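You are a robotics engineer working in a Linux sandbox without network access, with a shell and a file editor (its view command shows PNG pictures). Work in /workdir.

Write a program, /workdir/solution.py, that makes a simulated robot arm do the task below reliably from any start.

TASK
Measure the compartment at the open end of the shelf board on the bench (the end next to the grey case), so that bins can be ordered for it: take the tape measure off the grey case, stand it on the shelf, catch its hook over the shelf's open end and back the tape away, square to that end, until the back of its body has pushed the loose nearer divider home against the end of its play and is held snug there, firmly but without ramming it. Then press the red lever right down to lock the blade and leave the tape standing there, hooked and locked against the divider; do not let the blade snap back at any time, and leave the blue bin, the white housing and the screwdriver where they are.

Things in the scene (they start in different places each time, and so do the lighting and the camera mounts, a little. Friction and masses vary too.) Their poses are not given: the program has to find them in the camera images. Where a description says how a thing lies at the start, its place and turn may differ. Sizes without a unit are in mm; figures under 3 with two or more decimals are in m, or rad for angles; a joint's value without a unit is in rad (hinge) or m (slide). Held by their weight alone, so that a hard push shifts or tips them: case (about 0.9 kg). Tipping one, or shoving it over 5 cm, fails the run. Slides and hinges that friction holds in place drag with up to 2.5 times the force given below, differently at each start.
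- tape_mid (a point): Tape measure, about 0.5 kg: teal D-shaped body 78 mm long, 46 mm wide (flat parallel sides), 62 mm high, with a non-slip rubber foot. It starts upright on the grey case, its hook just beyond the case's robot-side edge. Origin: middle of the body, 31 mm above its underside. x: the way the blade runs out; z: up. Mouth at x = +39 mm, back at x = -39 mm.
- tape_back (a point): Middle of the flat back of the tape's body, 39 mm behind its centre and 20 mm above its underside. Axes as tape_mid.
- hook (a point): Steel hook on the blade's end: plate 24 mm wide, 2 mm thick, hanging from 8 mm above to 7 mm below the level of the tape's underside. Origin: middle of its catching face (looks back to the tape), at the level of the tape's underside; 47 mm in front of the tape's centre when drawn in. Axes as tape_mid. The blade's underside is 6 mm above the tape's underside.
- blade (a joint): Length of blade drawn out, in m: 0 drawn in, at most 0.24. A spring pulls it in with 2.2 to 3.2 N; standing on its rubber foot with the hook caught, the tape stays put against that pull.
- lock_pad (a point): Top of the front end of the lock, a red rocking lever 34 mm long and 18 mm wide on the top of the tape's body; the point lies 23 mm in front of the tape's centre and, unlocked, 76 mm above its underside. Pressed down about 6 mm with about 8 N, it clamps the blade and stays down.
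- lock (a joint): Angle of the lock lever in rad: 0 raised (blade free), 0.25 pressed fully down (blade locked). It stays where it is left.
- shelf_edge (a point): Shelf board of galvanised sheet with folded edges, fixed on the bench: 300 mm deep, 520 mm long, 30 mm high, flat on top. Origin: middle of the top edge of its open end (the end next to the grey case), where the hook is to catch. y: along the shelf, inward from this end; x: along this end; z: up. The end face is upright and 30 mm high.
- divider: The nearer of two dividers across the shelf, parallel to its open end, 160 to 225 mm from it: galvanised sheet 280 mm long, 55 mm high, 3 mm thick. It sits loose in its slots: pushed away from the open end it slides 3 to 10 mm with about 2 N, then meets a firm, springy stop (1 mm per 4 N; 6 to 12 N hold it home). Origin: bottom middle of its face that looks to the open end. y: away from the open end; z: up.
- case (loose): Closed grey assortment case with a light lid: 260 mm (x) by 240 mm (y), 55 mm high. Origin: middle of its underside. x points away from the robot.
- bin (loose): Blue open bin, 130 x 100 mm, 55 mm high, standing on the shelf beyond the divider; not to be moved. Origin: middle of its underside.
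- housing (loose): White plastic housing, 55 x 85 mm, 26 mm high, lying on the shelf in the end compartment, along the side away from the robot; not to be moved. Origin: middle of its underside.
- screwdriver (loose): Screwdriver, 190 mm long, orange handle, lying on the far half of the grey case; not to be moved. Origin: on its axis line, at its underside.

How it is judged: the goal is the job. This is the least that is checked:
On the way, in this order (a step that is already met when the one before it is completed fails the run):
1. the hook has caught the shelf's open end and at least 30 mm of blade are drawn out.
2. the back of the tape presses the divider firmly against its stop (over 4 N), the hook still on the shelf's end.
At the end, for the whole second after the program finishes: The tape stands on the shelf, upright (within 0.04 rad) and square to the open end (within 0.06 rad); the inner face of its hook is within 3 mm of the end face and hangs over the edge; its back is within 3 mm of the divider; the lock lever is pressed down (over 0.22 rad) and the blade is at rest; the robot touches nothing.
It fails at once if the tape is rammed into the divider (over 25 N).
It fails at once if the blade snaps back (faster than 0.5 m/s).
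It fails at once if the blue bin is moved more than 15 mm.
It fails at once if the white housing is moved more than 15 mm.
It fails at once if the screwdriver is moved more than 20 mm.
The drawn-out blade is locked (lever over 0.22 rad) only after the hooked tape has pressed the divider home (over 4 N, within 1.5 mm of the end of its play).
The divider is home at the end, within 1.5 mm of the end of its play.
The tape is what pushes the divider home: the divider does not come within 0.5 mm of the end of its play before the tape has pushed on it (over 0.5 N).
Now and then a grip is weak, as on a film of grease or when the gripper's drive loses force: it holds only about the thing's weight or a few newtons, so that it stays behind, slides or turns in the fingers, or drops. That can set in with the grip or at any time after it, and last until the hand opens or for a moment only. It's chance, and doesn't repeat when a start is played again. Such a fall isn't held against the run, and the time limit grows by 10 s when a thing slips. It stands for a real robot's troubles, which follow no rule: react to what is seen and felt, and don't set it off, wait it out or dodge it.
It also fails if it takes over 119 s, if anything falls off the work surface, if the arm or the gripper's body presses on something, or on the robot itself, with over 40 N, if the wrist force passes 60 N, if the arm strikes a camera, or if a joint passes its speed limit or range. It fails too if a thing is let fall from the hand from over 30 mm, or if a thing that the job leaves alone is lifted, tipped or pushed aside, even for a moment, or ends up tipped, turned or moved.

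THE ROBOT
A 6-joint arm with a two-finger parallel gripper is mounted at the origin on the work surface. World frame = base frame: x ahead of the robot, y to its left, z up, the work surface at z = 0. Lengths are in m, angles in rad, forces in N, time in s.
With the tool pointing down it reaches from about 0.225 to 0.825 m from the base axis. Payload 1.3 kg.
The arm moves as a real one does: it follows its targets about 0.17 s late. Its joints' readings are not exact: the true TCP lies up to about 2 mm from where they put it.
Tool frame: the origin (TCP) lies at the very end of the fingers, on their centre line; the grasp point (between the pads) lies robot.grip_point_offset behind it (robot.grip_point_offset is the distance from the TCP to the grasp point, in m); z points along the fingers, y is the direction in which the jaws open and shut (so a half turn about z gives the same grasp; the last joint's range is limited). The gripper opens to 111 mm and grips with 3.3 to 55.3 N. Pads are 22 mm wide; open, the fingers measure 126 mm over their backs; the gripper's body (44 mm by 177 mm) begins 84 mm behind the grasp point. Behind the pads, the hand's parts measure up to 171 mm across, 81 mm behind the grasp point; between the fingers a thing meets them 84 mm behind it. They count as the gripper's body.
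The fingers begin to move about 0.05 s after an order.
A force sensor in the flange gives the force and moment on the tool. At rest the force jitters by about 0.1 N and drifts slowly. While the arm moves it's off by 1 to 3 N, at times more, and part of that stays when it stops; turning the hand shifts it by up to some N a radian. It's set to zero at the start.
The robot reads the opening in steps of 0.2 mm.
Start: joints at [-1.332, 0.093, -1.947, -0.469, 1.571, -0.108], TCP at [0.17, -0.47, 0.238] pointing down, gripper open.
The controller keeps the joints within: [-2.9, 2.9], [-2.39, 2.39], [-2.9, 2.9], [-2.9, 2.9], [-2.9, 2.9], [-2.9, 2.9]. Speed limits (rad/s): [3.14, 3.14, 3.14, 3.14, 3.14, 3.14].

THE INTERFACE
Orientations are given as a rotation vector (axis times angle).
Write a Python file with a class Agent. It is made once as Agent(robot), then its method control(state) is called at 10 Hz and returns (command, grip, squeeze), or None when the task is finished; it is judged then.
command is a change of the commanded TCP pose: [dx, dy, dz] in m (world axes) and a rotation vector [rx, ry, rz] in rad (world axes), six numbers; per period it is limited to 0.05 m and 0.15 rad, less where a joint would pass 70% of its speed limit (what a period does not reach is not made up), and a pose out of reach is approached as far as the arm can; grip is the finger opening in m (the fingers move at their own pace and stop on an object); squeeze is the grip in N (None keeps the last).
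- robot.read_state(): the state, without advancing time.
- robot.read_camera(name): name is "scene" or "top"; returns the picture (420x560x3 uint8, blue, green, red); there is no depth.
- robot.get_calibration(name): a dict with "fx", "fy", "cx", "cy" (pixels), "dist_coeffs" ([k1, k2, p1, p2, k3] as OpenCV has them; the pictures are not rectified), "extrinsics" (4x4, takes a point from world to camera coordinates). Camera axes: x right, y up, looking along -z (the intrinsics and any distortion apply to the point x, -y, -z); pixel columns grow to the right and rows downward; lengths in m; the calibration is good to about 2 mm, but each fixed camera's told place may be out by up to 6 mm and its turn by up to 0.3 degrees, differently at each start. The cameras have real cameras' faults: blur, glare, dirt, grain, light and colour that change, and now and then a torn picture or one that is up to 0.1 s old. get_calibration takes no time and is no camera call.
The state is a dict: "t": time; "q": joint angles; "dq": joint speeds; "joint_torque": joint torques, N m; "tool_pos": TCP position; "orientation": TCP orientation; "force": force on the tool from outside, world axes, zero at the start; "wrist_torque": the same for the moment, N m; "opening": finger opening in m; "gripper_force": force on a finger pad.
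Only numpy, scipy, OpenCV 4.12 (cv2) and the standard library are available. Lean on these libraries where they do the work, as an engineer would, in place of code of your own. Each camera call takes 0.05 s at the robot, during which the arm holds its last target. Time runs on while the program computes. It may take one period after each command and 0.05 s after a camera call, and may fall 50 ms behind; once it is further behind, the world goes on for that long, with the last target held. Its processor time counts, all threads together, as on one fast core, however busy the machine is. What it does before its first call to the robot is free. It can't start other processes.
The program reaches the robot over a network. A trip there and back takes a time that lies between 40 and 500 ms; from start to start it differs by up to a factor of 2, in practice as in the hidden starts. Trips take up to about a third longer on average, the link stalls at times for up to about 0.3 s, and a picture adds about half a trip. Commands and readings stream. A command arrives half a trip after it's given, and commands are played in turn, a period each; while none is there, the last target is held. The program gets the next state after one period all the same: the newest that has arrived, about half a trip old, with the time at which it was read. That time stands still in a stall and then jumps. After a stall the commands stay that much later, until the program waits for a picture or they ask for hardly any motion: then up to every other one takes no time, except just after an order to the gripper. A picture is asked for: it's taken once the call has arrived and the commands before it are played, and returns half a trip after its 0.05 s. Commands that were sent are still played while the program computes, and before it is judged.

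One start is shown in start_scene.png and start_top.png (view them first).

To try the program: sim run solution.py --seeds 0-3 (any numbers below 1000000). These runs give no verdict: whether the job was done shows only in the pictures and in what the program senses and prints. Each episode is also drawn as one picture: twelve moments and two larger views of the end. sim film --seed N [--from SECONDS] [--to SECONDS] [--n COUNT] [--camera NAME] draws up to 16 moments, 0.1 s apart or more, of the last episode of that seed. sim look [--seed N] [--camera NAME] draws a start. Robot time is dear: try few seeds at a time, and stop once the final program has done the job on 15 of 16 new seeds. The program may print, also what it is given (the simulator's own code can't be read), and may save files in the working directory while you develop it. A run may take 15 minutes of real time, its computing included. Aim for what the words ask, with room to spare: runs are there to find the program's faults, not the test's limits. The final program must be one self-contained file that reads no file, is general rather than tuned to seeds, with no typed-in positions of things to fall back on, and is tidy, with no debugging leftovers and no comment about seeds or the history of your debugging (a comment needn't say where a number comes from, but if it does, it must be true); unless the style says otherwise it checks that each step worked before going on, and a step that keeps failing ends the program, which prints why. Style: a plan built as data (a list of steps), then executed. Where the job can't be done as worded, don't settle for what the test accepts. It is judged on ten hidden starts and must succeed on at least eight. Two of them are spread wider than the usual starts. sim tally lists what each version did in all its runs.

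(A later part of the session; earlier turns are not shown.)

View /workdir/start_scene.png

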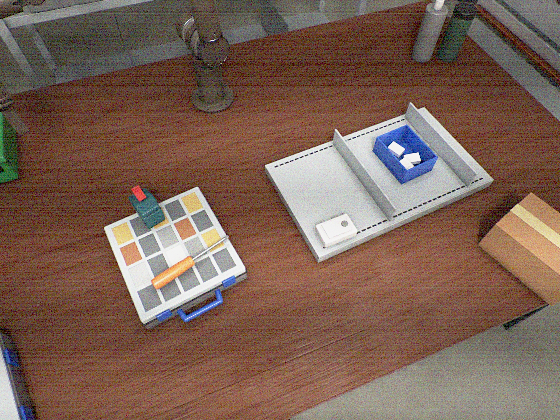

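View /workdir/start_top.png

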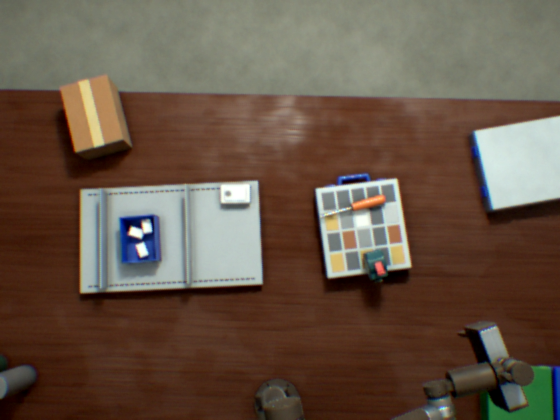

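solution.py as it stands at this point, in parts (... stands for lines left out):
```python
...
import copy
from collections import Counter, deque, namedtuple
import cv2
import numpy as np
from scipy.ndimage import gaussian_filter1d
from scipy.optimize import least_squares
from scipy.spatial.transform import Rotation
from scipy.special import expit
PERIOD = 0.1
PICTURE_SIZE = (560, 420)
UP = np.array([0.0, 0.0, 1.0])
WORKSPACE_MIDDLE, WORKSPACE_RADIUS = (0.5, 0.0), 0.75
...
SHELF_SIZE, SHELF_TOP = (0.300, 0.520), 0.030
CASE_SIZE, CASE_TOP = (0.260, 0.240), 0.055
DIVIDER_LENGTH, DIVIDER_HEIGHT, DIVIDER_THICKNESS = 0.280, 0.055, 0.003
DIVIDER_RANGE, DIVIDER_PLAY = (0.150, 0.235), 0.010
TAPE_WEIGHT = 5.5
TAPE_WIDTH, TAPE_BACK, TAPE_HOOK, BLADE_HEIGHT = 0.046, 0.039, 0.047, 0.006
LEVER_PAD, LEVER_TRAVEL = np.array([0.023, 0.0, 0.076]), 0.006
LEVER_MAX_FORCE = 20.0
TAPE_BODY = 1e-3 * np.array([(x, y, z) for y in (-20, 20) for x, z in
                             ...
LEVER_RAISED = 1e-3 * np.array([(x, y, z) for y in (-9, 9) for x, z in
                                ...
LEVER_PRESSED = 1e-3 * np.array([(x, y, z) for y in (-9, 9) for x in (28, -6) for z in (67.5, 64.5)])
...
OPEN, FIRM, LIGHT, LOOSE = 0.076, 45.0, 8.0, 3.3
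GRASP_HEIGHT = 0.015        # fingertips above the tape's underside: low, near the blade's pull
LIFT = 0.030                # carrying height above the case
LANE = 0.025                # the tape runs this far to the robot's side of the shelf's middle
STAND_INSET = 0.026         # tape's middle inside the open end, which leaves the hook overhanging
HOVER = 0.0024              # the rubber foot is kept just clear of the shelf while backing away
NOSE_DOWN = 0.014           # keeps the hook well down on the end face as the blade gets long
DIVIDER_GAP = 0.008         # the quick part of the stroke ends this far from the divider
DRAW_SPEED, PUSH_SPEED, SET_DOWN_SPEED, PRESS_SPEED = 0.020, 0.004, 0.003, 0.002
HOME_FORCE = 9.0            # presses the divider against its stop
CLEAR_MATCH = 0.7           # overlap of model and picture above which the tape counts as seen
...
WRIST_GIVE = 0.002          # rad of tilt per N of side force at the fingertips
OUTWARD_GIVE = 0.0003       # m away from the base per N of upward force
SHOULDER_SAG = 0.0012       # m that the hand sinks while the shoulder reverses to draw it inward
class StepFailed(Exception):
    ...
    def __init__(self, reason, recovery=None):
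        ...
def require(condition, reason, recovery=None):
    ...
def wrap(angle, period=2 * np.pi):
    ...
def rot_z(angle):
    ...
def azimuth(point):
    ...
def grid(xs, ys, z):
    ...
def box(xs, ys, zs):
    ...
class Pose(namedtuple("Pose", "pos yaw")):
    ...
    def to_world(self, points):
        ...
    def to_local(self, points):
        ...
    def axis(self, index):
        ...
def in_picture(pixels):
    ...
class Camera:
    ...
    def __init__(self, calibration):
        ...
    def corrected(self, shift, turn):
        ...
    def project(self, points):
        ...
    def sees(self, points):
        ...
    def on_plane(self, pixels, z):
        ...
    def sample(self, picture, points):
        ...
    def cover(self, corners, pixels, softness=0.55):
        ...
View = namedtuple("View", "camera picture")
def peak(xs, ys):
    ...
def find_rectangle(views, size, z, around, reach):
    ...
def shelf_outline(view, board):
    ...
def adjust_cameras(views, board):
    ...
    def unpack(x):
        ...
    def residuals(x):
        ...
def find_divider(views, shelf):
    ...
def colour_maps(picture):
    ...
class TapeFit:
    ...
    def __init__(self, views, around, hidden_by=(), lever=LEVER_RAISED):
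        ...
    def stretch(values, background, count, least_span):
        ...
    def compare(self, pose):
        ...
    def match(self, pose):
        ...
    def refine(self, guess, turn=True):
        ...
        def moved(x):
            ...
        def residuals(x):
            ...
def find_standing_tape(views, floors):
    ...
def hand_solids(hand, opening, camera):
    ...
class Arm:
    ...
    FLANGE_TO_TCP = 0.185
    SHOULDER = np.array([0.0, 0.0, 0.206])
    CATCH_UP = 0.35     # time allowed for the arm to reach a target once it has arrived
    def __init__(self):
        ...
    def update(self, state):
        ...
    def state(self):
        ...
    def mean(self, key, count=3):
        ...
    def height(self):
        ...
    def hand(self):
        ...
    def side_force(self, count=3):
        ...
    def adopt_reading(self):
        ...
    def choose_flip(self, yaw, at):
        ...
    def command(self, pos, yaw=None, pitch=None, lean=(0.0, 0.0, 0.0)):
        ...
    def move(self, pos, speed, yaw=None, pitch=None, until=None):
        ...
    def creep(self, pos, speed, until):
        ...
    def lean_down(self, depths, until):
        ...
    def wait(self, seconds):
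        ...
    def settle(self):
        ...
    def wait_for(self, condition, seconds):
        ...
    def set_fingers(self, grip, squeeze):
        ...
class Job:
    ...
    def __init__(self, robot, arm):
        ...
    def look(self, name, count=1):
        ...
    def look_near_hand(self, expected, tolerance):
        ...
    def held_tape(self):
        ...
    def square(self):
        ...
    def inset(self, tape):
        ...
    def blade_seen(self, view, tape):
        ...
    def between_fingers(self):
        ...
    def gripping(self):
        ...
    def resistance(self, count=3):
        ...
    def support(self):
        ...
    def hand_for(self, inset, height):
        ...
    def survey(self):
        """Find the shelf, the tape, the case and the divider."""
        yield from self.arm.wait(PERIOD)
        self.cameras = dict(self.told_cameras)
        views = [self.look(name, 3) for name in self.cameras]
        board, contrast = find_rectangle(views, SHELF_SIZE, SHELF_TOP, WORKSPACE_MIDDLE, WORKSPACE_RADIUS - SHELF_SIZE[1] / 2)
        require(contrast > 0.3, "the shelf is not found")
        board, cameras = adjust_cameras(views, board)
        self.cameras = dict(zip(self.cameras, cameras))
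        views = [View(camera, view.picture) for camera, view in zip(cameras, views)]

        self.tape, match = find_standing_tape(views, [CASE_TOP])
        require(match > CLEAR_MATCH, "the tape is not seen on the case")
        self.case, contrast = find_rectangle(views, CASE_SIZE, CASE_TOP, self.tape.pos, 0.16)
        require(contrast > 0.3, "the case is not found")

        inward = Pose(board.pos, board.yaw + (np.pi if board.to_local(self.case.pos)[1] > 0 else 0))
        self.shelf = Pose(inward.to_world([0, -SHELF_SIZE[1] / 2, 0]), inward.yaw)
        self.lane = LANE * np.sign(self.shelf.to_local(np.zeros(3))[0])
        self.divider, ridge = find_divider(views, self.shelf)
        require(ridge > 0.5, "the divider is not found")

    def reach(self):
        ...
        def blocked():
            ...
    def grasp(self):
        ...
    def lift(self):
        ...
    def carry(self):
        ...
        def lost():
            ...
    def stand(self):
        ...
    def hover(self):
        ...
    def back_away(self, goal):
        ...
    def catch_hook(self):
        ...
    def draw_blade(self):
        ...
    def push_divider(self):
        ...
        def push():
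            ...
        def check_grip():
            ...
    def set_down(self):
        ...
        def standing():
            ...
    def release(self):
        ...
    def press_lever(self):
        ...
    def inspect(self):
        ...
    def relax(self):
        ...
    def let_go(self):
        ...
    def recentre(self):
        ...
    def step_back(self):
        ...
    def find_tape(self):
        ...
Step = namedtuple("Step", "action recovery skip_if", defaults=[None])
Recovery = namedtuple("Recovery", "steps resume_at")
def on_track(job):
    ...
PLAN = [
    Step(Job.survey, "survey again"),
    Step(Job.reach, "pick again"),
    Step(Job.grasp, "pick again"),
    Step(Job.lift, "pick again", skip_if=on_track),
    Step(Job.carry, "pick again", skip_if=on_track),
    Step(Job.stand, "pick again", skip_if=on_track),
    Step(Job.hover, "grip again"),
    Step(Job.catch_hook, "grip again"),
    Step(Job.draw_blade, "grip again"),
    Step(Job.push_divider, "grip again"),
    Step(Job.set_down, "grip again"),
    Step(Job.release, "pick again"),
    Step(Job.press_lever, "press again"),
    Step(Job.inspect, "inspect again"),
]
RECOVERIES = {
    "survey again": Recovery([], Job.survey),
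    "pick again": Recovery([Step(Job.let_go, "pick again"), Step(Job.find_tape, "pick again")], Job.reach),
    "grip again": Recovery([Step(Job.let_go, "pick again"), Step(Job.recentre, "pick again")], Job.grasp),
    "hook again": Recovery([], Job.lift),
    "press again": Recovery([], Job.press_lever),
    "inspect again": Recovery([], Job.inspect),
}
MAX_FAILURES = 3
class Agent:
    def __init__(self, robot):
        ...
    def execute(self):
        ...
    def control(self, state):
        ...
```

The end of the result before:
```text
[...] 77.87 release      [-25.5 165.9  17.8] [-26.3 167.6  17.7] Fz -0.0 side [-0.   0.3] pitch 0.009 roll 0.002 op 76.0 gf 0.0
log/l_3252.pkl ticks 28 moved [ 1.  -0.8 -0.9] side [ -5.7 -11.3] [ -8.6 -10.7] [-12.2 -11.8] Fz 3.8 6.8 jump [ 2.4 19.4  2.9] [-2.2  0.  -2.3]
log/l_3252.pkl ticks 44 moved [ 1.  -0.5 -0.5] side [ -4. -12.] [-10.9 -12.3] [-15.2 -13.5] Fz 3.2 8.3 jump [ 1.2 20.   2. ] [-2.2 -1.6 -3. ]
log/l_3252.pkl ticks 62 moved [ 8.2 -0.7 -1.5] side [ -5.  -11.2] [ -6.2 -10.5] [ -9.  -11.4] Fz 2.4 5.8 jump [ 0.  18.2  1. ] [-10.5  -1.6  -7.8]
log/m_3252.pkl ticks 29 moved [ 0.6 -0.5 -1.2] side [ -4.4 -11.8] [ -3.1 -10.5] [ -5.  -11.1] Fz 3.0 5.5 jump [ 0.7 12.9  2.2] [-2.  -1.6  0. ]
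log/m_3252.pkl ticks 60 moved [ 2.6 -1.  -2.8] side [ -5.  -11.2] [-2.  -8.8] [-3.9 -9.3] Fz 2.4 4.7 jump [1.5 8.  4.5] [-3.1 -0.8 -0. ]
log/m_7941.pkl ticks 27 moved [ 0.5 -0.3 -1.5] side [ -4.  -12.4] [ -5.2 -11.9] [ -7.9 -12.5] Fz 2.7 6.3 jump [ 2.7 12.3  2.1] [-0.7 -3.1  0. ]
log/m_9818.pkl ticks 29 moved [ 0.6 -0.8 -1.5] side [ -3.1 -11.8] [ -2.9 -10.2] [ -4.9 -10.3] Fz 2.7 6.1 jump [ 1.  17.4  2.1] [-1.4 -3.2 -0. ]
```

```bash
cd /workdir && awk 'length>120{print FILENAME": "FNR": "length}' solution.py; sed -n 1,445p solution.py
```

```text
solution.py: 549: 126
"""Measure the shelf's end compartment with the tape measure and leave the tape locked there.

The job is the list PLAN at the end of this file. Every step checks its own result; a step that
fails names a way back into the plan, and one that keeps failing ends the program.
"""
import copy
from collections import Counter, deque, namedtuple

import cv2
import numpy as np
from scipy.ndimage import gaussian_filter1d
from scipy.optimize import least_squares
from scipy.spatial.transform import Rotation
from scipy.special import expit

PERIOD = 0.1
PICTURE_SIZE = (560, 420)
UP = np.array([0.0, 0.0, 1.0])
WORKSPACE_MIDDLE, WORKSPACE_RADIUS = (0.5, 0.0), 0.75

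# The things (m, N). The tape's frame has its origin in the middle of its underside.
SHELF_SIZE, SHELF_TOP = (0.300, 0.520), 0.030
CASE_SIZE, CASE_TOP = (0.260, 0.240), 0.055
DIVIDER_LENGTH, DIVIDER_HEIGHT, DIVIDER_THICKNESS = 0.280, 0.055, 0.003
DIVIDER_RANGE, DIVIDER_PLAY = (0.150, 0.235), 0.010
TAPE_WEIGHT = 5.5
TAPE_WIDTH, TAPE_BACK, TAPE_HOOK, BLADE_HEIGHT = 0.046, 0.039, 0.047, 0.006
LEVER_PAD, LEVER_TRAVEL = np.array([0.023, 0.0, 0.076]), 0.006
LEVER_MAX_FORCE = 20.0
TAPE_BODY = 1e-3 * np.array([(x, y, z) for y in (-20, 20) for x, z in
                             ((33, 2), (39, 20), (39, 38), (5, 62), (-26, 62), (-39, 49), (-39, 2))])
LEVER_RAISED = 1e-3 * np.array([(x, y, z) for y in (-9, 9) for x, z in
                                ((27, 74.5), (27, 71.5), (-6, 66.5), (-6, 63.5))])
LEVER_PRESSED = 1e-3 * np.array([(x, y, z) for y in (-9, 9) for x in (28, -6) for z in (67.5, 64.5)])

# How the job is done (m, rad, N).
OPEN, FIRM, LIGHT, LOOSE = 0.076, 45.0, 8.0, 3.3
GRASP_HEIGHT = 0.015        # fingertips above the tape's underside: low, near the blade's pull
LIFT = 0.030                # carrying height above the case
LANE = 0.025                # the tape runs this far to the robot's side of the shelf's middle
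STAND_INSET = 0.026         # tape's middle inside the open end, which leaves the hook overhanging
HOVER = 0.0024              # the rubber foot is kept just clear of the shelf while backing away
NOSE_DOWN = 0.014           # keeps the hook well down on the end face as the blade gets long
DIVIDER_GAP = 0.008         # the quick part of the stroke ends this far from the divider
DRAW_SPEED, PUSH_SPEED, SET_DOWN_SPEED, PRESS_SPEED = 0.020, 0.004, 0.003, 0.002
HOME_FORCE = 9.0            # presses the divider against its stop
CLEAR_MATCH = 0.7           # overlap of model and picture above which the tape counts as seen

# How the arm gives way.
WRIST_GIVE = 0.002          # rad of tilt per N of side force at the fingertips
OUTWARD_GIVE = 0.0003       # m away from the base per N of upward force
SHOULDER_SAG = 0.0012       # m that the hand sinks while the shoulder reverses to draw it inward


class StepFailed(Exception):
    """A step's check failed. `recovery` overrides the step's usual way back into the plan."""

    def __init__(self, reason, recovery=None):
        super().__init__(reason)
        self.recovery = recovery


def require(condition, reason, recovery=None):
    if not condition:
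        raise StepFailed(reason, recovery)


def wrap(angle, period=2 * np.pi):
    return (angle + period / 2) % period - period / 2


def rot_z(angle):
    c, s = np.cos(angle), np.sin(angle)
    return np.array([[c, -s, 0], [s, c, 0], [0, 0, 1]])


def azimuth(point):
    return np.arctan2(point[1], point[0])


def grid(xs, ys, z):
    return np.stack(np.broadcast_arrays(xs[:, None], ys[None, :], z), -1)


def box(xs, ys, zs):
    return np.array([(x, y, z) for x in xs for y in ys for z in zs])


class Pose(namedtuple("Pose", "pos yaw")):
    """An upright frame."""

    def to_world(self, points):
        return np.asarray(points) @ rot_z(self.yaw).T + self.pos

    def to_local(self, points):
        return (np.asarray(points) - self.pos) @ rot_z(self.yaw)

    def axis(self, index):
        return rot_z(self.yaw)[:, index]


# ---------------------------------------------------------------------------------- seeing

def in_picture(pixels):
    return ((pixels >= 0) & (pixels < PICTURE_SIZE)).all(-1)


class Camera:
    """Pinhole model, for pictures that have been undistorted."""

    def __init__(self, calibration):
        c = calibration
        self.matrix = np.array([[c["fx"], 0, c["cx"]], [0, c["fy"], c["cy"]], [0, 0, 1.0]])
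        self.distortion = np.asarray(c["dist_coeffs"], float)
        extrinsics = np.asarray(c["extrinsics"], float)
        self.rotation = np.diag([1.0, -1.0, -1.0]) @ extrinsics[:3, :3]
        self.centre = -extrinsics[:3, :3].T @ extrinsics[:3, 3]

    def corrected(self, shift, turn):
        camera = copy.copy(self)
        camera.centre = self.centre + shift
        camera.rotation = cv2.Rodrigues(turn)[0] @ self.rotation
        return camera

    def project(self, points):
        p = (points - self.centre) @ self.rotation.T @ self.matrix.T
        return p[..., :2] / p[..., 2:]

    def sees(self, points):
        return in_picture(self.project(points))

    def on_plane(self, pixels, z):
        rays = np.insert(pixels, 2, 1.0, axis=-1) @ np.linalg.inv(self.matrix).T @ self.rotation
        return self.centre + rays * (z - self.centre[2]) / rays[..., 2:]

    def sample(self, picture, points):
        """The picture's values at a 2-D array of world points."""
        return cv2.remap(picture, self.project(points).astype(np.float32), None,
                         cv2.INTER_LINEAR, borderMode=cv2.BORDER_REPLICATE)

    def cover(self, corners, pixels, softness=0.55):
        """How far (0 to 1) each pixel is covered by the convex solid with these corners."""
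        outline = self.project(corners)
        outline = outline[cv2.convexHull(outline.astype(np.float32), returnPoints=False)[:, 0]]
        edges = np.roll(outline, -1, axis=0) - outline
        normals = edges[:, ::-1] * [1, -1] / np.linalg.norm(edges, axis=1, keepdims=True)
        return expit(((normals * outline).sum(1)[:, None] - normals @ pixels.T).min(0) / softness)


View = namedtuple("View", "camera picture")


def peak(xs, ys):
    """Place of the maximum, interpolated between the samples."""
    i = int(np.clip(np.argmax(ys), 1, len(ys) - 2))
    a, b, c = ys[i - 1:i + 2]
    return xs[i] + (xs[1] - xs[0]) * np.clip(0.5 * (a - c) / min(a - 2 * b + c, -1e-9), -1, 1)


def find_rectangle(views, size, z, around, reach):
    """Pose (up to a half turn) and edge contrast of a light rectangle on the brown bench."""
    step = 0.005
    half = round((reach + np.hypot(*size) / 2) / step)
    axis = np.arange(-half, half + 1) * step
    offsets = grid(axis, axis, 0.0)
    middle = np.array([around[0], around[1], z])
    plan = sum(camera.sample(np.log(cv2.GaussianBlur(picture[..., 0], (0, 0), 1) + 15), middle + offsets)
               for camera, picture in views)
    within_reach = np.linalg.norm(offsets, axis=-1) <= reach
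    a, b = (round(side / 2 / step) for side in size)
    best, contrast = None, -np.inf
    for yaw in np.arange(-np.pi / 2, np.pi / 2, 0.035):
        turn = cv2.getRotationMatrix2D((half, half), -np.degrees(yaw), 1)
        turned = cv2.warpAffine(plan, turn, plan.shape, borderMode=cv2.BORDER_REPLICATE)
        gx, gy = (np.clip(np.roll(turned, -2, k) - np.roll(turned, 2, k), -1, 1) for k in (0, 1))
        gx, gy = cv2.blur(gx, (2 * b + 1, 3)), cv2.blur(gy, (3, 2 * a + 1))
        sides = np.array([np.roll(gx, a, 0), -np.roll(gx, -a, 0), np.roll(gy, b, 1), -np.roll(gy, -b, 1)])
        score = (sides.mean(0) + sides.min(0)) / 2 * within_reach
        cell = np.unravel_index(score.argmax(), score.shape)
        if score[cell] > contrast:
            best, contrast = Pose(middle + rot_z(yaw) @ offsets[cell], yaw), score[cell]
    return best, contrast


def shelf_outline(view, board):
    """Pixels on the board's outline, their sides' normals, and how wide the side face looks there."""
    camera, blue = view.camera, np.ascontiguousarray(view.picture[..., 0])
    across, strip = np.arange(-0.025, 0.025, 0.001), np.linspace(-0.015, 0.015, 15)
    half = np.array([*SHELF_SIZE, 0]) / 2
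    pixels, normals, faces = [], [], []
    for normal in np.array([(1, 0, 0), (-1, 0, 0), (0, 1, 0), (0, -1, 0)], float):
        along = np.cross(UP, normal)
        for share in np.linspace(-0.75, 0.75, 6):
            point = half * (normal + share * along)
            patch = point + across[:, None, None] * normal + strip[None, :, None] * along
            fall = -gaussian_filter1d(camera.sample(blue, board.to_world(patch)).mean(1), 1.5, order=1)
            pixels.append(camera.project(board.to_world(point + peak(across, fall) * normal)))
            normals.append(normal)
            faces.append(max((board.to_local(camera.centre) - point) @ normal, 0) * SHELF_TOP / camera.centre[2])
    return np.array(pixels), np.array(normals), np.array(faces)


def adjust_cameras(views, board):
    """Refine the board's pose and correct the camera mounts so that both views agree on it."""
    outlines = [shelf_outline(view, board) for view in views]
    half = np.array([*SHELF_SIZE, 0]) / 2
    spread = np.array([0.003] * 3 + [0.002] * 3 + [0.002])     # place, turn, bloom of bright edges

    def unpack(x):
        errors = x[3:].reshape(len(views), -1)
        cameras = [view.camera.corrected(e[:3], e[3:6]) for view, e in zip(views, errors)]
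        return Pose(board.pos + [x[0], x[1], 0], board.yaw + x[2]), cameras, errors

    def residuals(x):
        pose, cameras, errors = unpack(x)
        parts = []
        for camera, error, (pixels, normals, faces) in zip(cameras, errors, outlines):
            outside = (pose.to_local(camera.on_plane(pixels, SHELF_TOP)) * normals).sum(1) - np.abs(normals) @ half
            parts += [error / spread, (outside - error[6] - faces / 2) / (0.0015 + faces)]
        return np.concatenate(parts)

    fit = least_squares(residuals, np.zeros(3 + len(spread) * len(views)), loss="soft_l1", f_scale=2, x_scale=0.003)
    return unpack(fit.x)[:2]


def find_divider(views, shelf):
    """Distance from the open end to the divider's face, from the bright ridge of its top edge."""
    ys = np.arange(DIVIDER_RANGE[0] - 0.005, DIVIDER_RANGE[1] + 0.005, 0.0005)
    profile = np.zeros_like(ys)
    for camera, picture in views:
        far_end = -np.sign(shelf.to_local(camera.centre)[0]) * DIVIDER_LENGTH / 2
        # The far end of the edge stands out against the bench, whatever the shadows on the shelf do.
        for stretch in ((1, -0.8), (0.98, 0.85)):
            points = grid(np.linspace(*stretch, 40) * far_end, ys, DIVIDER_HEIGHT)
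            profile += camera.sample(picture, shelf.to_world(points))[..., 0].mean(0)
    ridge = -gaussian_filter1d(profile, 3, order=2)
    return peak(ys, ridge) - DIVIDER_THICKNESS, ridge.max()


def colour_maps(picture):
    """How much each pixel looks like the red lever and like the teal body (but not strong blue or green)."""
    b, g, r = cv2.split(cv2.GaussianBlur(picture, (0, 0), 1.0))
    red = np.maximum(r - g - np.maximum(g - b, 0), 0)
    teal = (g - r - 2 * np.maximum(np.abs(b - g) - 0.3 * g, 0)) / (g + 20)
    return red, teal


class TapeFit:
    """Fits the outlines of the tape's body and lever to the colours around a point."""

    def __init__(self, views, around, hidden_by=(), lever=LEVER_RAISED):
        self.lever, self.patches = lever, []
        for camera, picture in (view for view in views if view.camera.sees(around + 0.035 * UP)):
            radius = int(0.075 * camera.matrix[0, 0] / np.linalg.norm(around - camera.centre))
            corner = np.round(camera.project(around + 0.035 * UP)) - radius
            patch = cv2.getRectSubPix(picture, (2 * radius + 1,) * 2, tuple(corner + radius))
            pixels = corner + np.indices(patch.shape[:2])[::-1].reshape(2, -1).T
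            visible = in_picture(pixels)
            for solid in hidden_by:
                visible &= camera.cover(solid, pixels) < 0.3
            red, teal = (values.ravel()[visible] for values in colour_maps(patch))
            self.patches.append((camera, pixels[visible], self.stretch(red, 88, 15, 50),
                                 self.stretch(teal, 60, 100, 0.07)))

    @staticmethod
    def stretch(values, background, count, least_span):
        """Scale from 0 at the background's percentile to 1 at the `count` strongest pixels."""
        low = np.percentile(values, background)
        span = max(np.partition(values, -count)[-count] - low, least_span)
        return np.clip(((values - low) / span - 0.12) / 0.6, 0, 1)

    def compare(self, pose):
        """The model's cover and the picture's colours, pixel by pixel."""
        model, seen = [np.empty(0)], [np.empty(0)]
        for camera, pixels, red, teal in self.patches:
            lever = camera.cover(pose.to_world(self.lever), pixels)
            body = camera.cover(pose.to_world(TAPE_BODY), pixels) * (1 - lever)
            model += [lever, 0.4 * body]
            seen += [red, 0.4 * teal]
        return np.concatenate(model), np.concatenate(seen)

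    def match(self, pose):
        model, seen = self.compare(pose)
        return 2 * model @ seen / max(model @ model + seen @ seen, 1e-9)

    def refine(self, guess, turn=True):
        """The best pose near the guess, at its height, and its match (0 to 1)."""
        def moved(x):
            return Pose(guess.pos + [x[0] * 1e-3, x[1] * 1e-3, 0], guess.yaw + (0.03 * x[2] if turn else 0))

        def residuals(x):
            return np.r_[np.subtract(*self.compare(moved(x))), 0.1 * x]

        fit = least_squares(residuals, np.zeros(2 + turn), ftol=1e-3, max_nfev=20)
        return moved(fit.x), self.match(moved(fit.x))


def find_standing_tape(views, floors):
    """Pose and match of the tape, standing on whichever of these floor heights suits the views best.

    The lever is the small red spot on which the cameras agree; the body is then turned about it.
    """
    reds = [colour_maps(view.picture)[0] for view in views]
    spots = [cv2.GaussianBlur(red, (0, 0), 2) - cv2.GaussianBlur(red, (0, 0), 6) for red in reds]
    lever, results = LEVER_RAISED.mean(0), []
    axis = np.arange(-WORKSPACE_RADIUS, WORKSPACE_RADIUS, 0.003)
    for floor in floors:
        points = grid(axis, axis, floor + lever[2]) + [*WORKSPACE_MIDDLE, 0]
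        score = sum(camera.sample(spot, points) * camera.sees(points) for (camera, _), spot in zip(views, spots))
        found = points[np.unravel_index(score.argmax(), score.shape)]
        guesses = [Pose(found - rot_z(yaw) @ lever, yaw) for yaw in np.arange(0, 2 * np.pi, np.pi / 8)]
        guess = max(guesses, key=TapeFit(views, found - lever[2] * UP).match)
        pose, match = TapeFit(views, guess.pos).refine(guess)
        results.append((Pose(np.r_[pose.pos[:2], floor], pose.yaw), match))
    return max(results, key=lambda result: result[1])


def hand_solids(hand, opening, camera):
    """The gripper's body and the finger on the camera's side; `hand` lies at the fingertips."""
    side = np.sign(hand.to_local(camera.centre)[1])
    body = box((-0.022, 0.022), (-0.089, 0.089), (0.095, 0.200))
    finger = box((-0.012, 0.012), side * (opening / 2 + np.array([0, 0.010])), (0, 0.095))
    return [hand.to_world(body), hand.to_world(finger)]


# ---------------------------------------------------------------------------------- moving

class Arm:
    """Motions as generators of commands, and the readings that go with them.

    The hand's pose is kept as that of the tape it holds or is about to hold: `yaw` is the way the
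    blade runs out, `pitch` turns it nose down.
    """
    FLANGE_TO_TCP = 0.185
    SHOULDER = np.array([0.0, 0.0, 0.206])
    CATCH_UP = 0.35     # time allowed for the arm to reach a target once it has arrived

    def __init__(self):
        self.states = deque(maxlen=4)
        self.grip, self.squeeze = OPEN, FIRM
        self.trip = 0.5
        self.pos = self.sent_pos = self.sent_rotation = None
        self.yaw = self.pitch = self.flip = 0.0

    def update(self, state):
        if not self.states or state["t"] > self.state["t"]:
            self.states.append(state)
        if self.pos is None:
            self.adopt_reading()
            self.pos, self.yaw = self.sent_pos, azimuth(self.sent_rotation.apply([1, 0, 0]))

    @property
    def state(self):
        return self.states[-1]

    def mean(self, key, count=3):
        return np.mean([state[key] for state in list(self.states)[-count:]], axis=0)

    @property
    def height(self):
        return self.state["tool_pos"][2]

    @property
    def hand(self):
        return Pose(self.state["tool_pos"], self.yaw)

    def side_force(self, count=3):
        """Horizontal force near the fingertips, from the wrist's moment (steadier than its force)."""
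        return np.cross(UP, self.mean("wrist_torque", count)) / self.FLANGE_TO_TCP

    def adopt_reading(self):
        """Take the pose read, at rest and free, as the one commanded: the next command removes the offset."""
        self.sent_pos = self.state["tool_pos"].copy()
        self.sent_rotation = Rotation.from_rotvec(self.state["orientation"])

    def choose_flip(self, yaw, at):
        """With an empty hand, pick the half turn that keeps the last joint nearest its middle."""
        flip = azimuth(at) + wrap(yaw - azimuth(at), np.pi) - yaw
        self.yaw, self.flip = self.yaw + self.flip - flip, flip

    def command(self, pos, yaw=None, pitch=None, lean=(0.0, 0.0, 0.0)):
        """The change of target; `lean` is a rotation about the shoulder, for this period only."""
        self.pos = pos
        self.yaw = self.yaw if yaw is None else yaw
        self.pitch = self.pitch if pitch is None else pitch
        rotation = Rotation.from_euler("ZYZ", [self.yaw, self.pitch, self.flip]) * Rotation.from_rotvec([np.pi, 0, 0])
        lean = Rotation.from_rotvec(lean)
        pos, rotation = self.SHOULDER + lean.apply(pos - self.SHOULDER), lean * rotation
        change = np.r_[pos - self.sent_pos, (rotation * self.sent_rotation.inv()).as_rotvec()]
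        self.sent_pos, self.sent_rotation = pos, rotation
        return change

    def move(self, pos, speed, yaw=None, pitch=None, until=None):
        """A smooth straight move at this mean speed; it ends early when `until()` holds."""
        start = np.r_[self.pos, self.yaw, self.pitch]
        if yaw is not None:
            straight_wrist = azimuth(pos) - self.flip
            yaw = straight_wrist + wrap(yaw - straight_wrist)
        change = np.r_[pos, self.yaw if yaw is None else yaw, self.pitch if pitch is None else pitch] - start
        count = int(np.ceil(max(np.linalg.norm(change[:3]) / speed, abs(change[3]) / 0.8, 0.3) / PERIOD))
        for share in 0.5 - 0.5 * np.cos(np.pi * np.arange(1, count + 1) / count):
            if until and until():
                return
            now = start + share * change
            yield self.command(now[:3], *now[3:])

    def creep(self, pos, speed, until):
        """A straight move at a steady speed, which keeps the overrun short when `until()` ends it."""
        count = int(np.ceil(np.linalg.norm(pos - self.pos) / (speed * PERIOD)))
        for point in np.linspace(self.pos, pos, count + 1)[1:]:
            if until():
                return
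            yield self.command(point)

    def lean_down(self, depths, until):
        """Lower the hand by the shoulder alone, so that no other joint runs ahead while it sticks."""
        turn_per_depth = rot_z(self.state["q"][0])[:, 1] / np.linalg.norm(self.pos[:2])
        for depth in depths:
            if until():
                return
            yield self.command(self.pos, lean=depth * turn_per_depth)

    def wait(self, seconds):
        for _ in range(round(seconds / PERIOD)):
            yield self.command(self.pos)

    def settle(self):
        """Wait until the readings show the arm and fingers at rest after the last command."""
        arrival = self.state["t"] + self.trip + self.CATCH_UP
        for _ in range(30):
            yield self.command(self.pos)
            older = self.states[max(len(self.states) - 3, 0)]
            if (self.state["t"] >= arrival and abs(self.state["opening"] - older["opening"]) < 0.0005
                    and np.linalg.norm(self.state["tool_pos"] - older["tool_pos"]) < 0.0004):
                return

    def wait_for(self, condition, seconds):
        for _ in range(round(seconds / PERIOD)):
            if condition():
                return True
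            yield self.command(self.pos)
        return False

    def set_fingers(self, grip, squeeze):
        self.grip, self.squeeze = grip, squeeze
```

```bash
cd /workdir && sed -n 549p solution.py && python3 - <<'E'
s=open('solution.py').read()
a="""        board, contrast = find_rectangle(views, SHELF_SIZE, SHELF_TOP, WORKSPACE_MIDDLE, WORKSPACE_RADIUS - SHELF_SIZE[1] / 2)
"""
assert a in s
s=s.replace(a,"""        reach = WORKSPACE_RADIUS - SHELF_SIZE[1] / 2
        board, contrast = find_rectangle(views, SHELF_SIZE, SHELF_TOP, WORKSPACE_MIDDLE, reach)
""")
open('solution.py','w').write(s)
E
md5sum solution.py; sim run solution.py --seeds 400-403
```

```text
        board, contrast = find_rectangle(views, SHELF_SIZE, SHELF_TOP, WORKSPACE_MIDDLE, WORKSPACE_RADIUS - SHELF_SIZE[1] / 2)
fdb6b83175034d82b74cb4b9bda7016f  solution.py
seed 400: ran (63.58 s, 0.28 s of it while the program computed)
  peaks (forces smoothed over 0.04 s; joint_speed as a share of its limit): {'wrist_N': 13.32, 'joint_speed': 0.61}
  printed:
    The tape presses the divider home with 8.6 N.
    The lever went down 7.6 mm to its stop.
    By the cameras, the compartment is 178 mm long and the tape's back is 0.4 mm from the divider.
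    Done: the tape stands hooked and locked against the divider.
seed 401: ran (66.69 s, 0.33 s of it while the program computed)
  peaks (forces smoothed over 0.04 s; joint_speed as a share of its limit): {'wrist_N': 13.59, 'joint_speed': 0.55}
  printed:
    The tape presses the divider home with 9.2 N.
    The lever went down 7.6 mm to its stop.
    By the cameras, the compartment is 203 mm long and the tape's back is 0.2 mm from the divider.
    Done: the tape stands hooked and locked against the divider.
seed 402: ran (67.56 s, 0.37 s of it while the program computed)
  peaks (forces smoothed over 0.04 s; joint_speed as a share of its limit): {'wrist_N': 15.92, 'joint_speed': 0.6}
  printed:
    The tape presses the divider home with 8.9 N.
    The lever went down 7.6 mm to its stop.
    By the cameras, the compartment is 170 mm long and the tape's back is -0.6 mm from the divider.
    Done: the tape stands hooked and locked against the divider.
seed 403: ran (79.8 s, 0.33 s of it while the program computed)
  peaks (forces smoothed over 0.04 s; joint_speed as a share of its limit): {'wrist_N': 16.58, 'joint_speed': 0.55}
  printed:
    27.3 s, hover: the tape did not come up with the hand; grip again
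    The tape presses the divider home with 8.9 N.
    The lever went down 7.6 mm to its stop.
    By the cameras, the compartment is 188 mm long and the tape's back is 0.1 mm from the divider.
    Done: the tape stands hooked and locked against the divider.
seed 400 drawn, picture: /workdir/pics/film_83_400.png
seed 401 drawn, picture: /workdir/pics/film_83_401.png
seed 402 drawn, picture: /workdir/pics/film_83_402.png
seed 403 drawn, picture: /workdir/pics/film_83_403.png
4 run
```

```bash
cd /workdir && sim run solution.py --seeds 404-407
```

```text
seed 404: ran (68.07 s, 0.33 s of it while the program computed)
  peaks (forces smoothed over 0.04 s; joint_speed as a share of its limit): {'wrist_N': 17.37, 'joint_speed': 0.61}
  printed:
    The tape presses the divider home with 9.1 N.
    The lever went down 7.6 mm to its stop.
    By the cameras, the compartment is 190 mm long and the tape's back is -0.0 mm from the divider.
    Done: the tape stands hooked and locked against the divider.
seed 405: ran (60.33 s, 0.34 s of it while the program computed)
  peaks (forces smoothed over 0.04 s; joint_speed as a share of its limit): {'wrist_N': 12.94, 'joint_speed': 0.62}
  printed:
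    The tape presses the divider home with 8.7 N.
    The lever went down 7.6 mm to its stop.
    By the cameras, the compartment is 195 mm long and the tape's back is -1.0 mm from the divider.
    Done: the tape stands hooked and locked against the divider.
seed 406: ran (70.9 s, 0.38 s of it while the program computed)
  peaks (forces smoothed over 0.04 s; joint_speed as a share of its limit): {'wrist_N': 16.68, 'joint_speed': 0.39}
  printed:
    The tape presses the divider home with 9.1 N.
    The lever went down 7.6 mm to its stop.
    By the cameras, the compartment is 209 mm long and the tape's back is 0.2 mm from the divider.
    Done: the tape stands hooked and locked against the divider.
seed 407: ran (63.29 s, 0.33 s of it while the program computed)
  peaks (forces smoothed over 0.04 s; joint_speed as a share of its limit): {'wrist_N': 14.16, 'joint_speed': 0.58}
  printed:
    The tape presses the divider home with 8.9 N.
    The lever went down 7.5 mm to its stop.
    By the cameras, the compartment is 185 mm long and the tape's back is 0.1 mm from the divider.
    Done: the tape stands hooked and locked against the divider.
seed 404 drawn, picture: /workdir/pics/film_87_404.png
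seed 405 drawn, picture: /workdir/pics/film_87_405.png
seed 406 drawn, picture: /workdir/pics/film_87_406.png
seed 407 drawn, picture: /workdir/pics/film_87_407.png
4 run
```

```bash
cd /workdir && sim run solution.py --seeds 408-411
```

```text
seed 408: ran (68.58 s, 0.36 s of it while the program computed)
  peaks (forces smoothed over 0.04 s; joint_speed as a share of its limit): {'wrist_N': 13.14, 'joint_speed': 0.62}
  printed:
    The tape presses the divider home with 8.5 N.
    The lever went down 7.6 mm to its stop.
    By the cameras, the compartment is 208 mm long and the tape's back is 0.9 mm from the divider.
    Done: the tape stands hooked and locked against the divider.
seed 409: ran (64.08 s, 0.33 s of it while the program computed)
  peaks (forces smoothed over 0.04 s; joint_speed as a share of its limit): {'wrist_N': 17.04, 'joint_speed': 0.54}
  printed:
    The tape presses the divider home with 9.2 N.
    The lever went down 7.6 mm to its stop.
    By the cameras, the compartment is 171 mm long and the tape's back is -0.1 mm from the divider.
    Done: the tape stands hooked and locked against the divider.
seed 410: ran (65.14 s, 0.33 s of it while the program computed)
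  peaks (forces smoothed over 0.04 s; joint_speed as a share of its limit): {'wrist_N': 13.54, 'joint_speed': 0.62}
  printed:
    The tape presses the divider home with 8.9 N.
    The lever went down 7.6 mm to its stop.
    By the cameras, the compartment is 207 mm long and the tape's back is -0.0 mm from the divider.
    Done: the tape stands hooked and locked against the divider.
seed 411: ran (61.1 s, 0.32 s of it while the program computed)
  peaks (forces smoothed over 0.04 s; joint_speed as a share of its limit): {'wrist_N': 14.88, 'joint_speed': 0.57}
  printed:
    The tape presses the divider home with 8.7 N.
    The lever went down 7.6 mm to its stop.
    By the cameras, the compartment is 191 mm long and the tape's back is -0.9 mm from the divider.
    Done: the tape stands hooked and locked against the divider.
seed 408 drawn, picture: /workdir/pics/film_91_408.png
seed 409 drawn, picture: /workdir/pics/film_91_409.png
seed 410 drawn, picture: /workdir/pics/film_91_410.png
seed 411 drawn, picture: /workdir/pics/film_91_411.png
4 run
```

```bash
cd /workdir && sim run solution.py --seeds 412-415; md5sum solution.py; sim tally | tail -14
```

```text
seed 412: ran (80.3 s, 0.62 s of it while the program computed)
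  peaks (forces smoothed over 0.04 s; joint_speed as a share of its limit): {'wrist_N': 15.39, 'joint_speed': 0.57}
  printed:
    9.4 s, grasp: the fingers did not close firmly on the tape's sides; pick again
    The tape presses the divider home with 8.8 N.
    The lever went down 7.7 mm to its stop.
    By the cameras, the compartment is 220 mm long and the tape's back is -1.2 mm from the divider.
    Done: the tape stands hooked and locked against the divider.
seed 413: ran (67.38 s, 0.34 s of it while the program computed)
  peaks (forces smoothed over 0.04 s; joint_speed as a share of its limit): {'wrist_N': 14.92, 'joint_speed': 0.53}
  printed:
    The tape presses the divider home with 8.8 N.
    The lever went down 7.7 mm to its stop.
    By the cameras, the compartment is 213 mm long and the tape's back is -0.2 mm from the divider.
    Done: the tape stands hooked and locked against the divider.
seed 414: ran (65.44 s, 0.35 s of it while the program computed)
  peaks (forces smoothed over 0.04 s; joint_speed as a share of its limit): {'wrist_N': 12.21, 'joint_speed': 0.64}
  printed:
    The tape presses the divider home with 8.5 N.
    The lever went down 7.5 mm to its stop.
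    By the cameras, the compartment is 222 mm long and the tape's back is -0.3 mm from the divider.
    Done: the tape stands hooked and locked against the divider.
seed 415: ran (64.92 s, 0.37 s of it while the program computed)
  peaks (forces smoothed over 0.04 s; joint_speed as a share of its limit): {'wrist_N': 12.86, 'joint_speed': 0.63}
  printed:
    The tape presses the divider home with 8.8 N.
    The lever went down 7.4 mm to its stop.
    By the cameras, the compartment is 216 mm long and the tape's back is -0.8 mm from the divider.
    Done: the tape stands hooked and locked against the divider.
seed 412 drawn, picture: /workdir/pics/film_95_412.png
seed 413 drawn, picture: /workdir/pics/film_95_413.png
seed 414 drawn, picture: /workdir/pics/film_95_414.png
seed 415 drawn, picture: /workdir/pics/film_95_415.png
4 run
fdb6b83175034d82b74cb4b9bda7016f  solution.py
versions 1-11: 55 runs
version 12, dev.py: 4 runs, on seeds 2,4-6; peak wrist force 16 N, highest fall 0 mm, largest shift of a thing to be left alone 0 mm
version 13, dev.py: 3 runs, on seeds 2,4,6; peak wrist force 24 N, highest fall 46 mm, largest shift of a thing to be left alone 0 mm
version 14, dev.py: 2 runs, on seeds 7,9; peak wrist force 16 N, highest fall 0 mm, largest shift of a thing to be left alone 0 mm
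version 15, dev.py: 1 runs, on seeds 4; peak wrist force 13 N, highest fall 0 mm, largest shift of a thing to be left alone 0 mm
version 16, solution.py: 4 runs, on seeds 100-103; peak wrist force 15 N, highest fall 0 mm, largest shift of a thing to be left alone 0 mm
version 17, dev.py: 1 runs, on seeds 100; peak wrist force 12 N, highest fall 0 mm, largest shift of a thing to be left alone 0 mm
version 18, dev.py: 1 runs, on seeds 100; peak wrist force 15 N, highest fall 0 mm, largest shift of a thing to be left alone 0 mm
version 19, dev.py: 1 runs, on seeds 100; peak wrist force 19 N, highest fall 0 mm, largest shift of a thing to be left alone 0 mm
version 20, solution.py: 4 runs, on seeds 200-203; peak wrist force 18 N, highest fall 0 mm, largest shift of a thing to be left alone 0 mm
version 21, dev.py: 1 runs, on seeds 100; peak wrist force 15 N, highest fall 0 mm, largest shift of a thing to be left alone 0 mm
version 22, dev.py: 2 runs, on seeds 201,203; peak wrist force 16 N, highest fall 0 mm, largest shift of a thing to be left alone 0 mm
version 23, solution.py as it stands: 16 runs, on seeds 400-415; peak wrist force 17 N, highest fall 0 mm, largest shift of a thing to be left alone 0 mm
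```

```bash
cd /workdir && python3 - <<'E'
import cv2,glob,numpy as np
ims=[]
for s in range(400,416):
    im=cv2.imread(glob.glob('pics/film_*_%d.png'%s)[-1])[675:,:600]
    z=cv2.resize(im[110:310,100:400],None,fx=1.6,fy=1.6,interpolation=cv2.INTER_CUBIC); cv2.putText(z,str(s),(4,20),0,.7,(0,255,255),2); ims.append(z)
cv2.imwrite('v.png',np.vstack([np.hstack(ims[i:i+4]) for i in range(0,16,4)]))
E
grep -nE "note|seed|debug|open\(|pickle" solution.py; awk 'length>120' solution.py; wc -l solution.py
```

View /workdir/v.png

```text
892 solution.py
```

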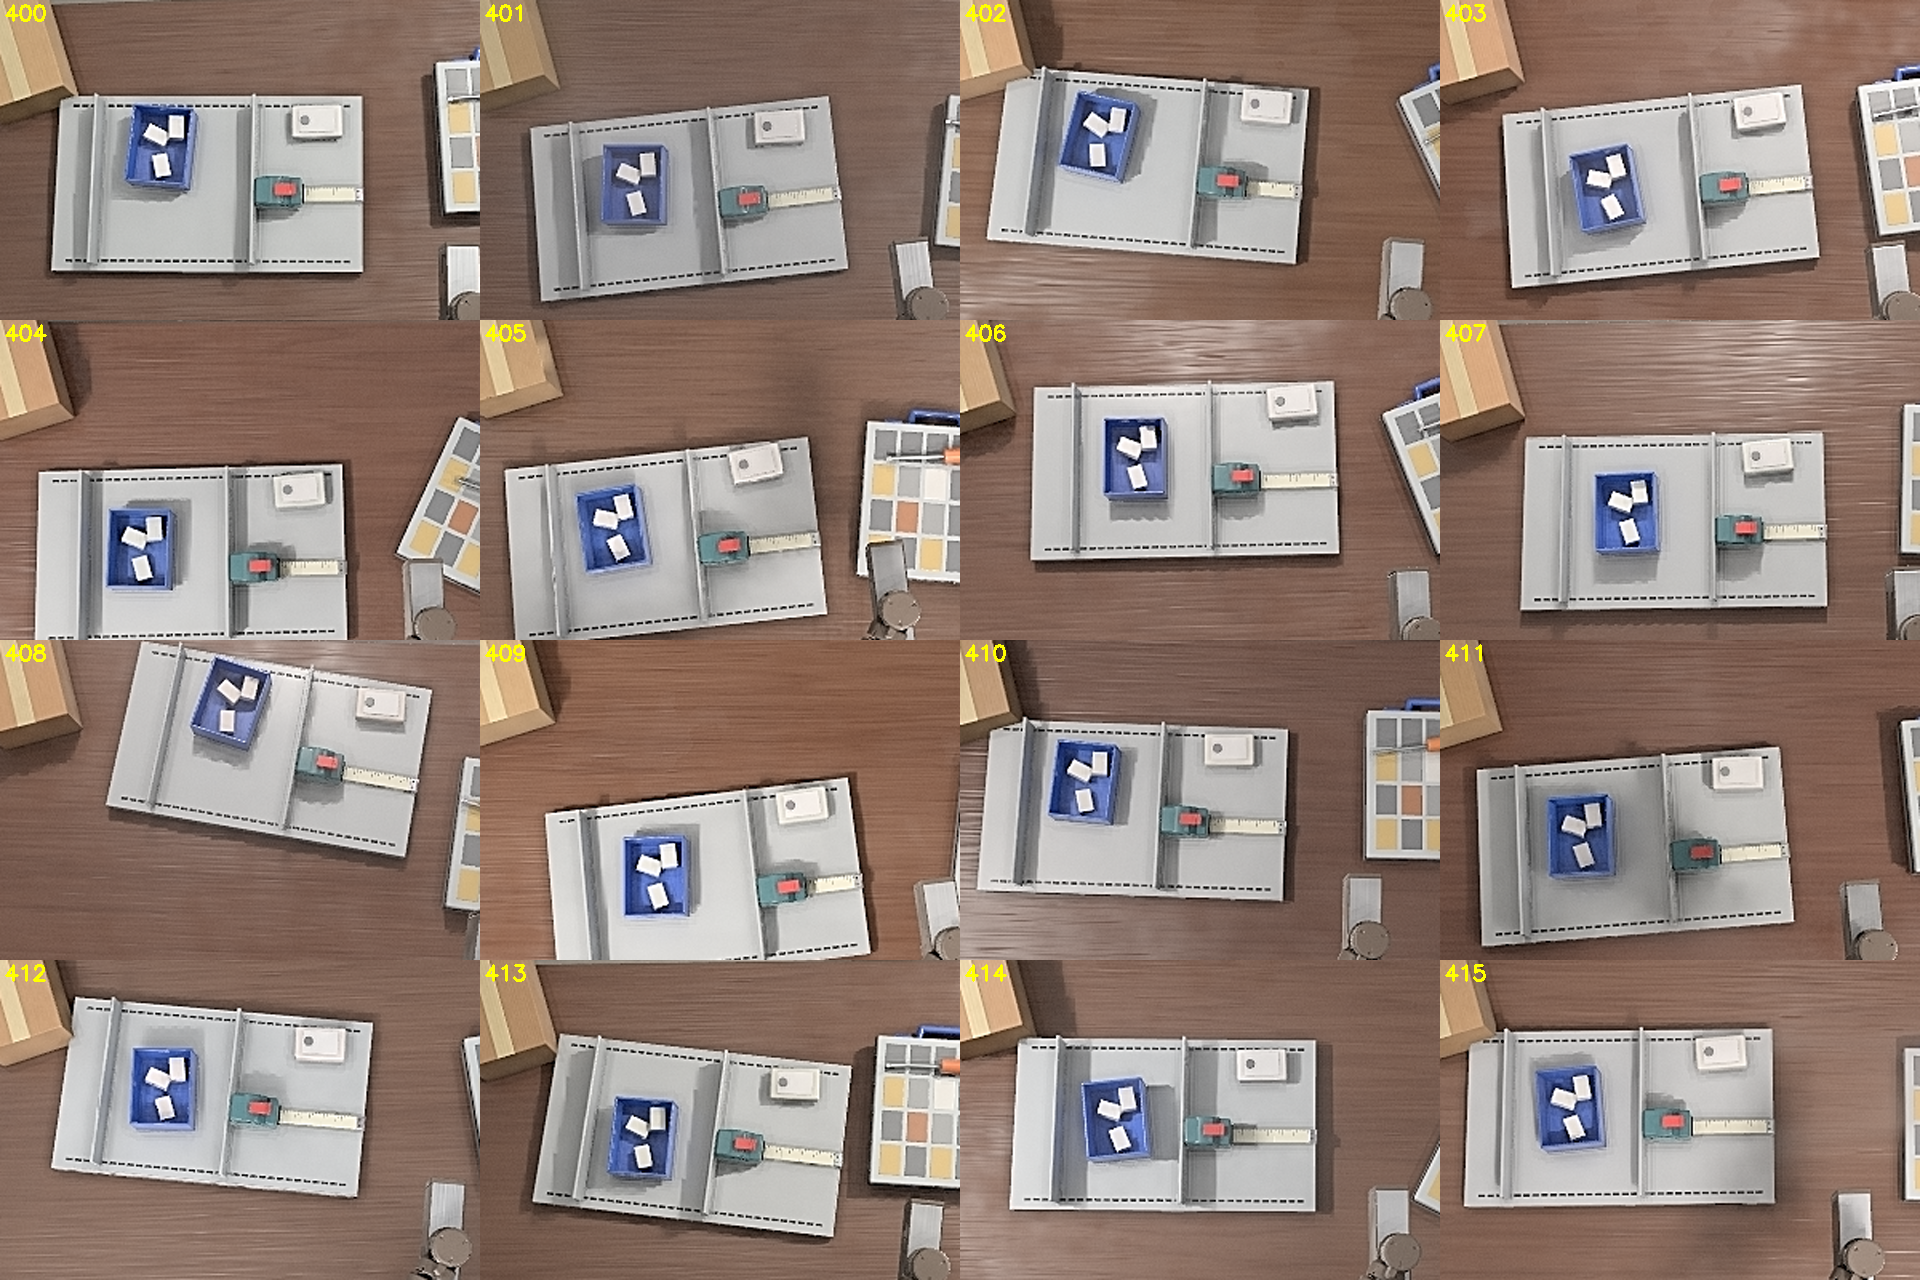

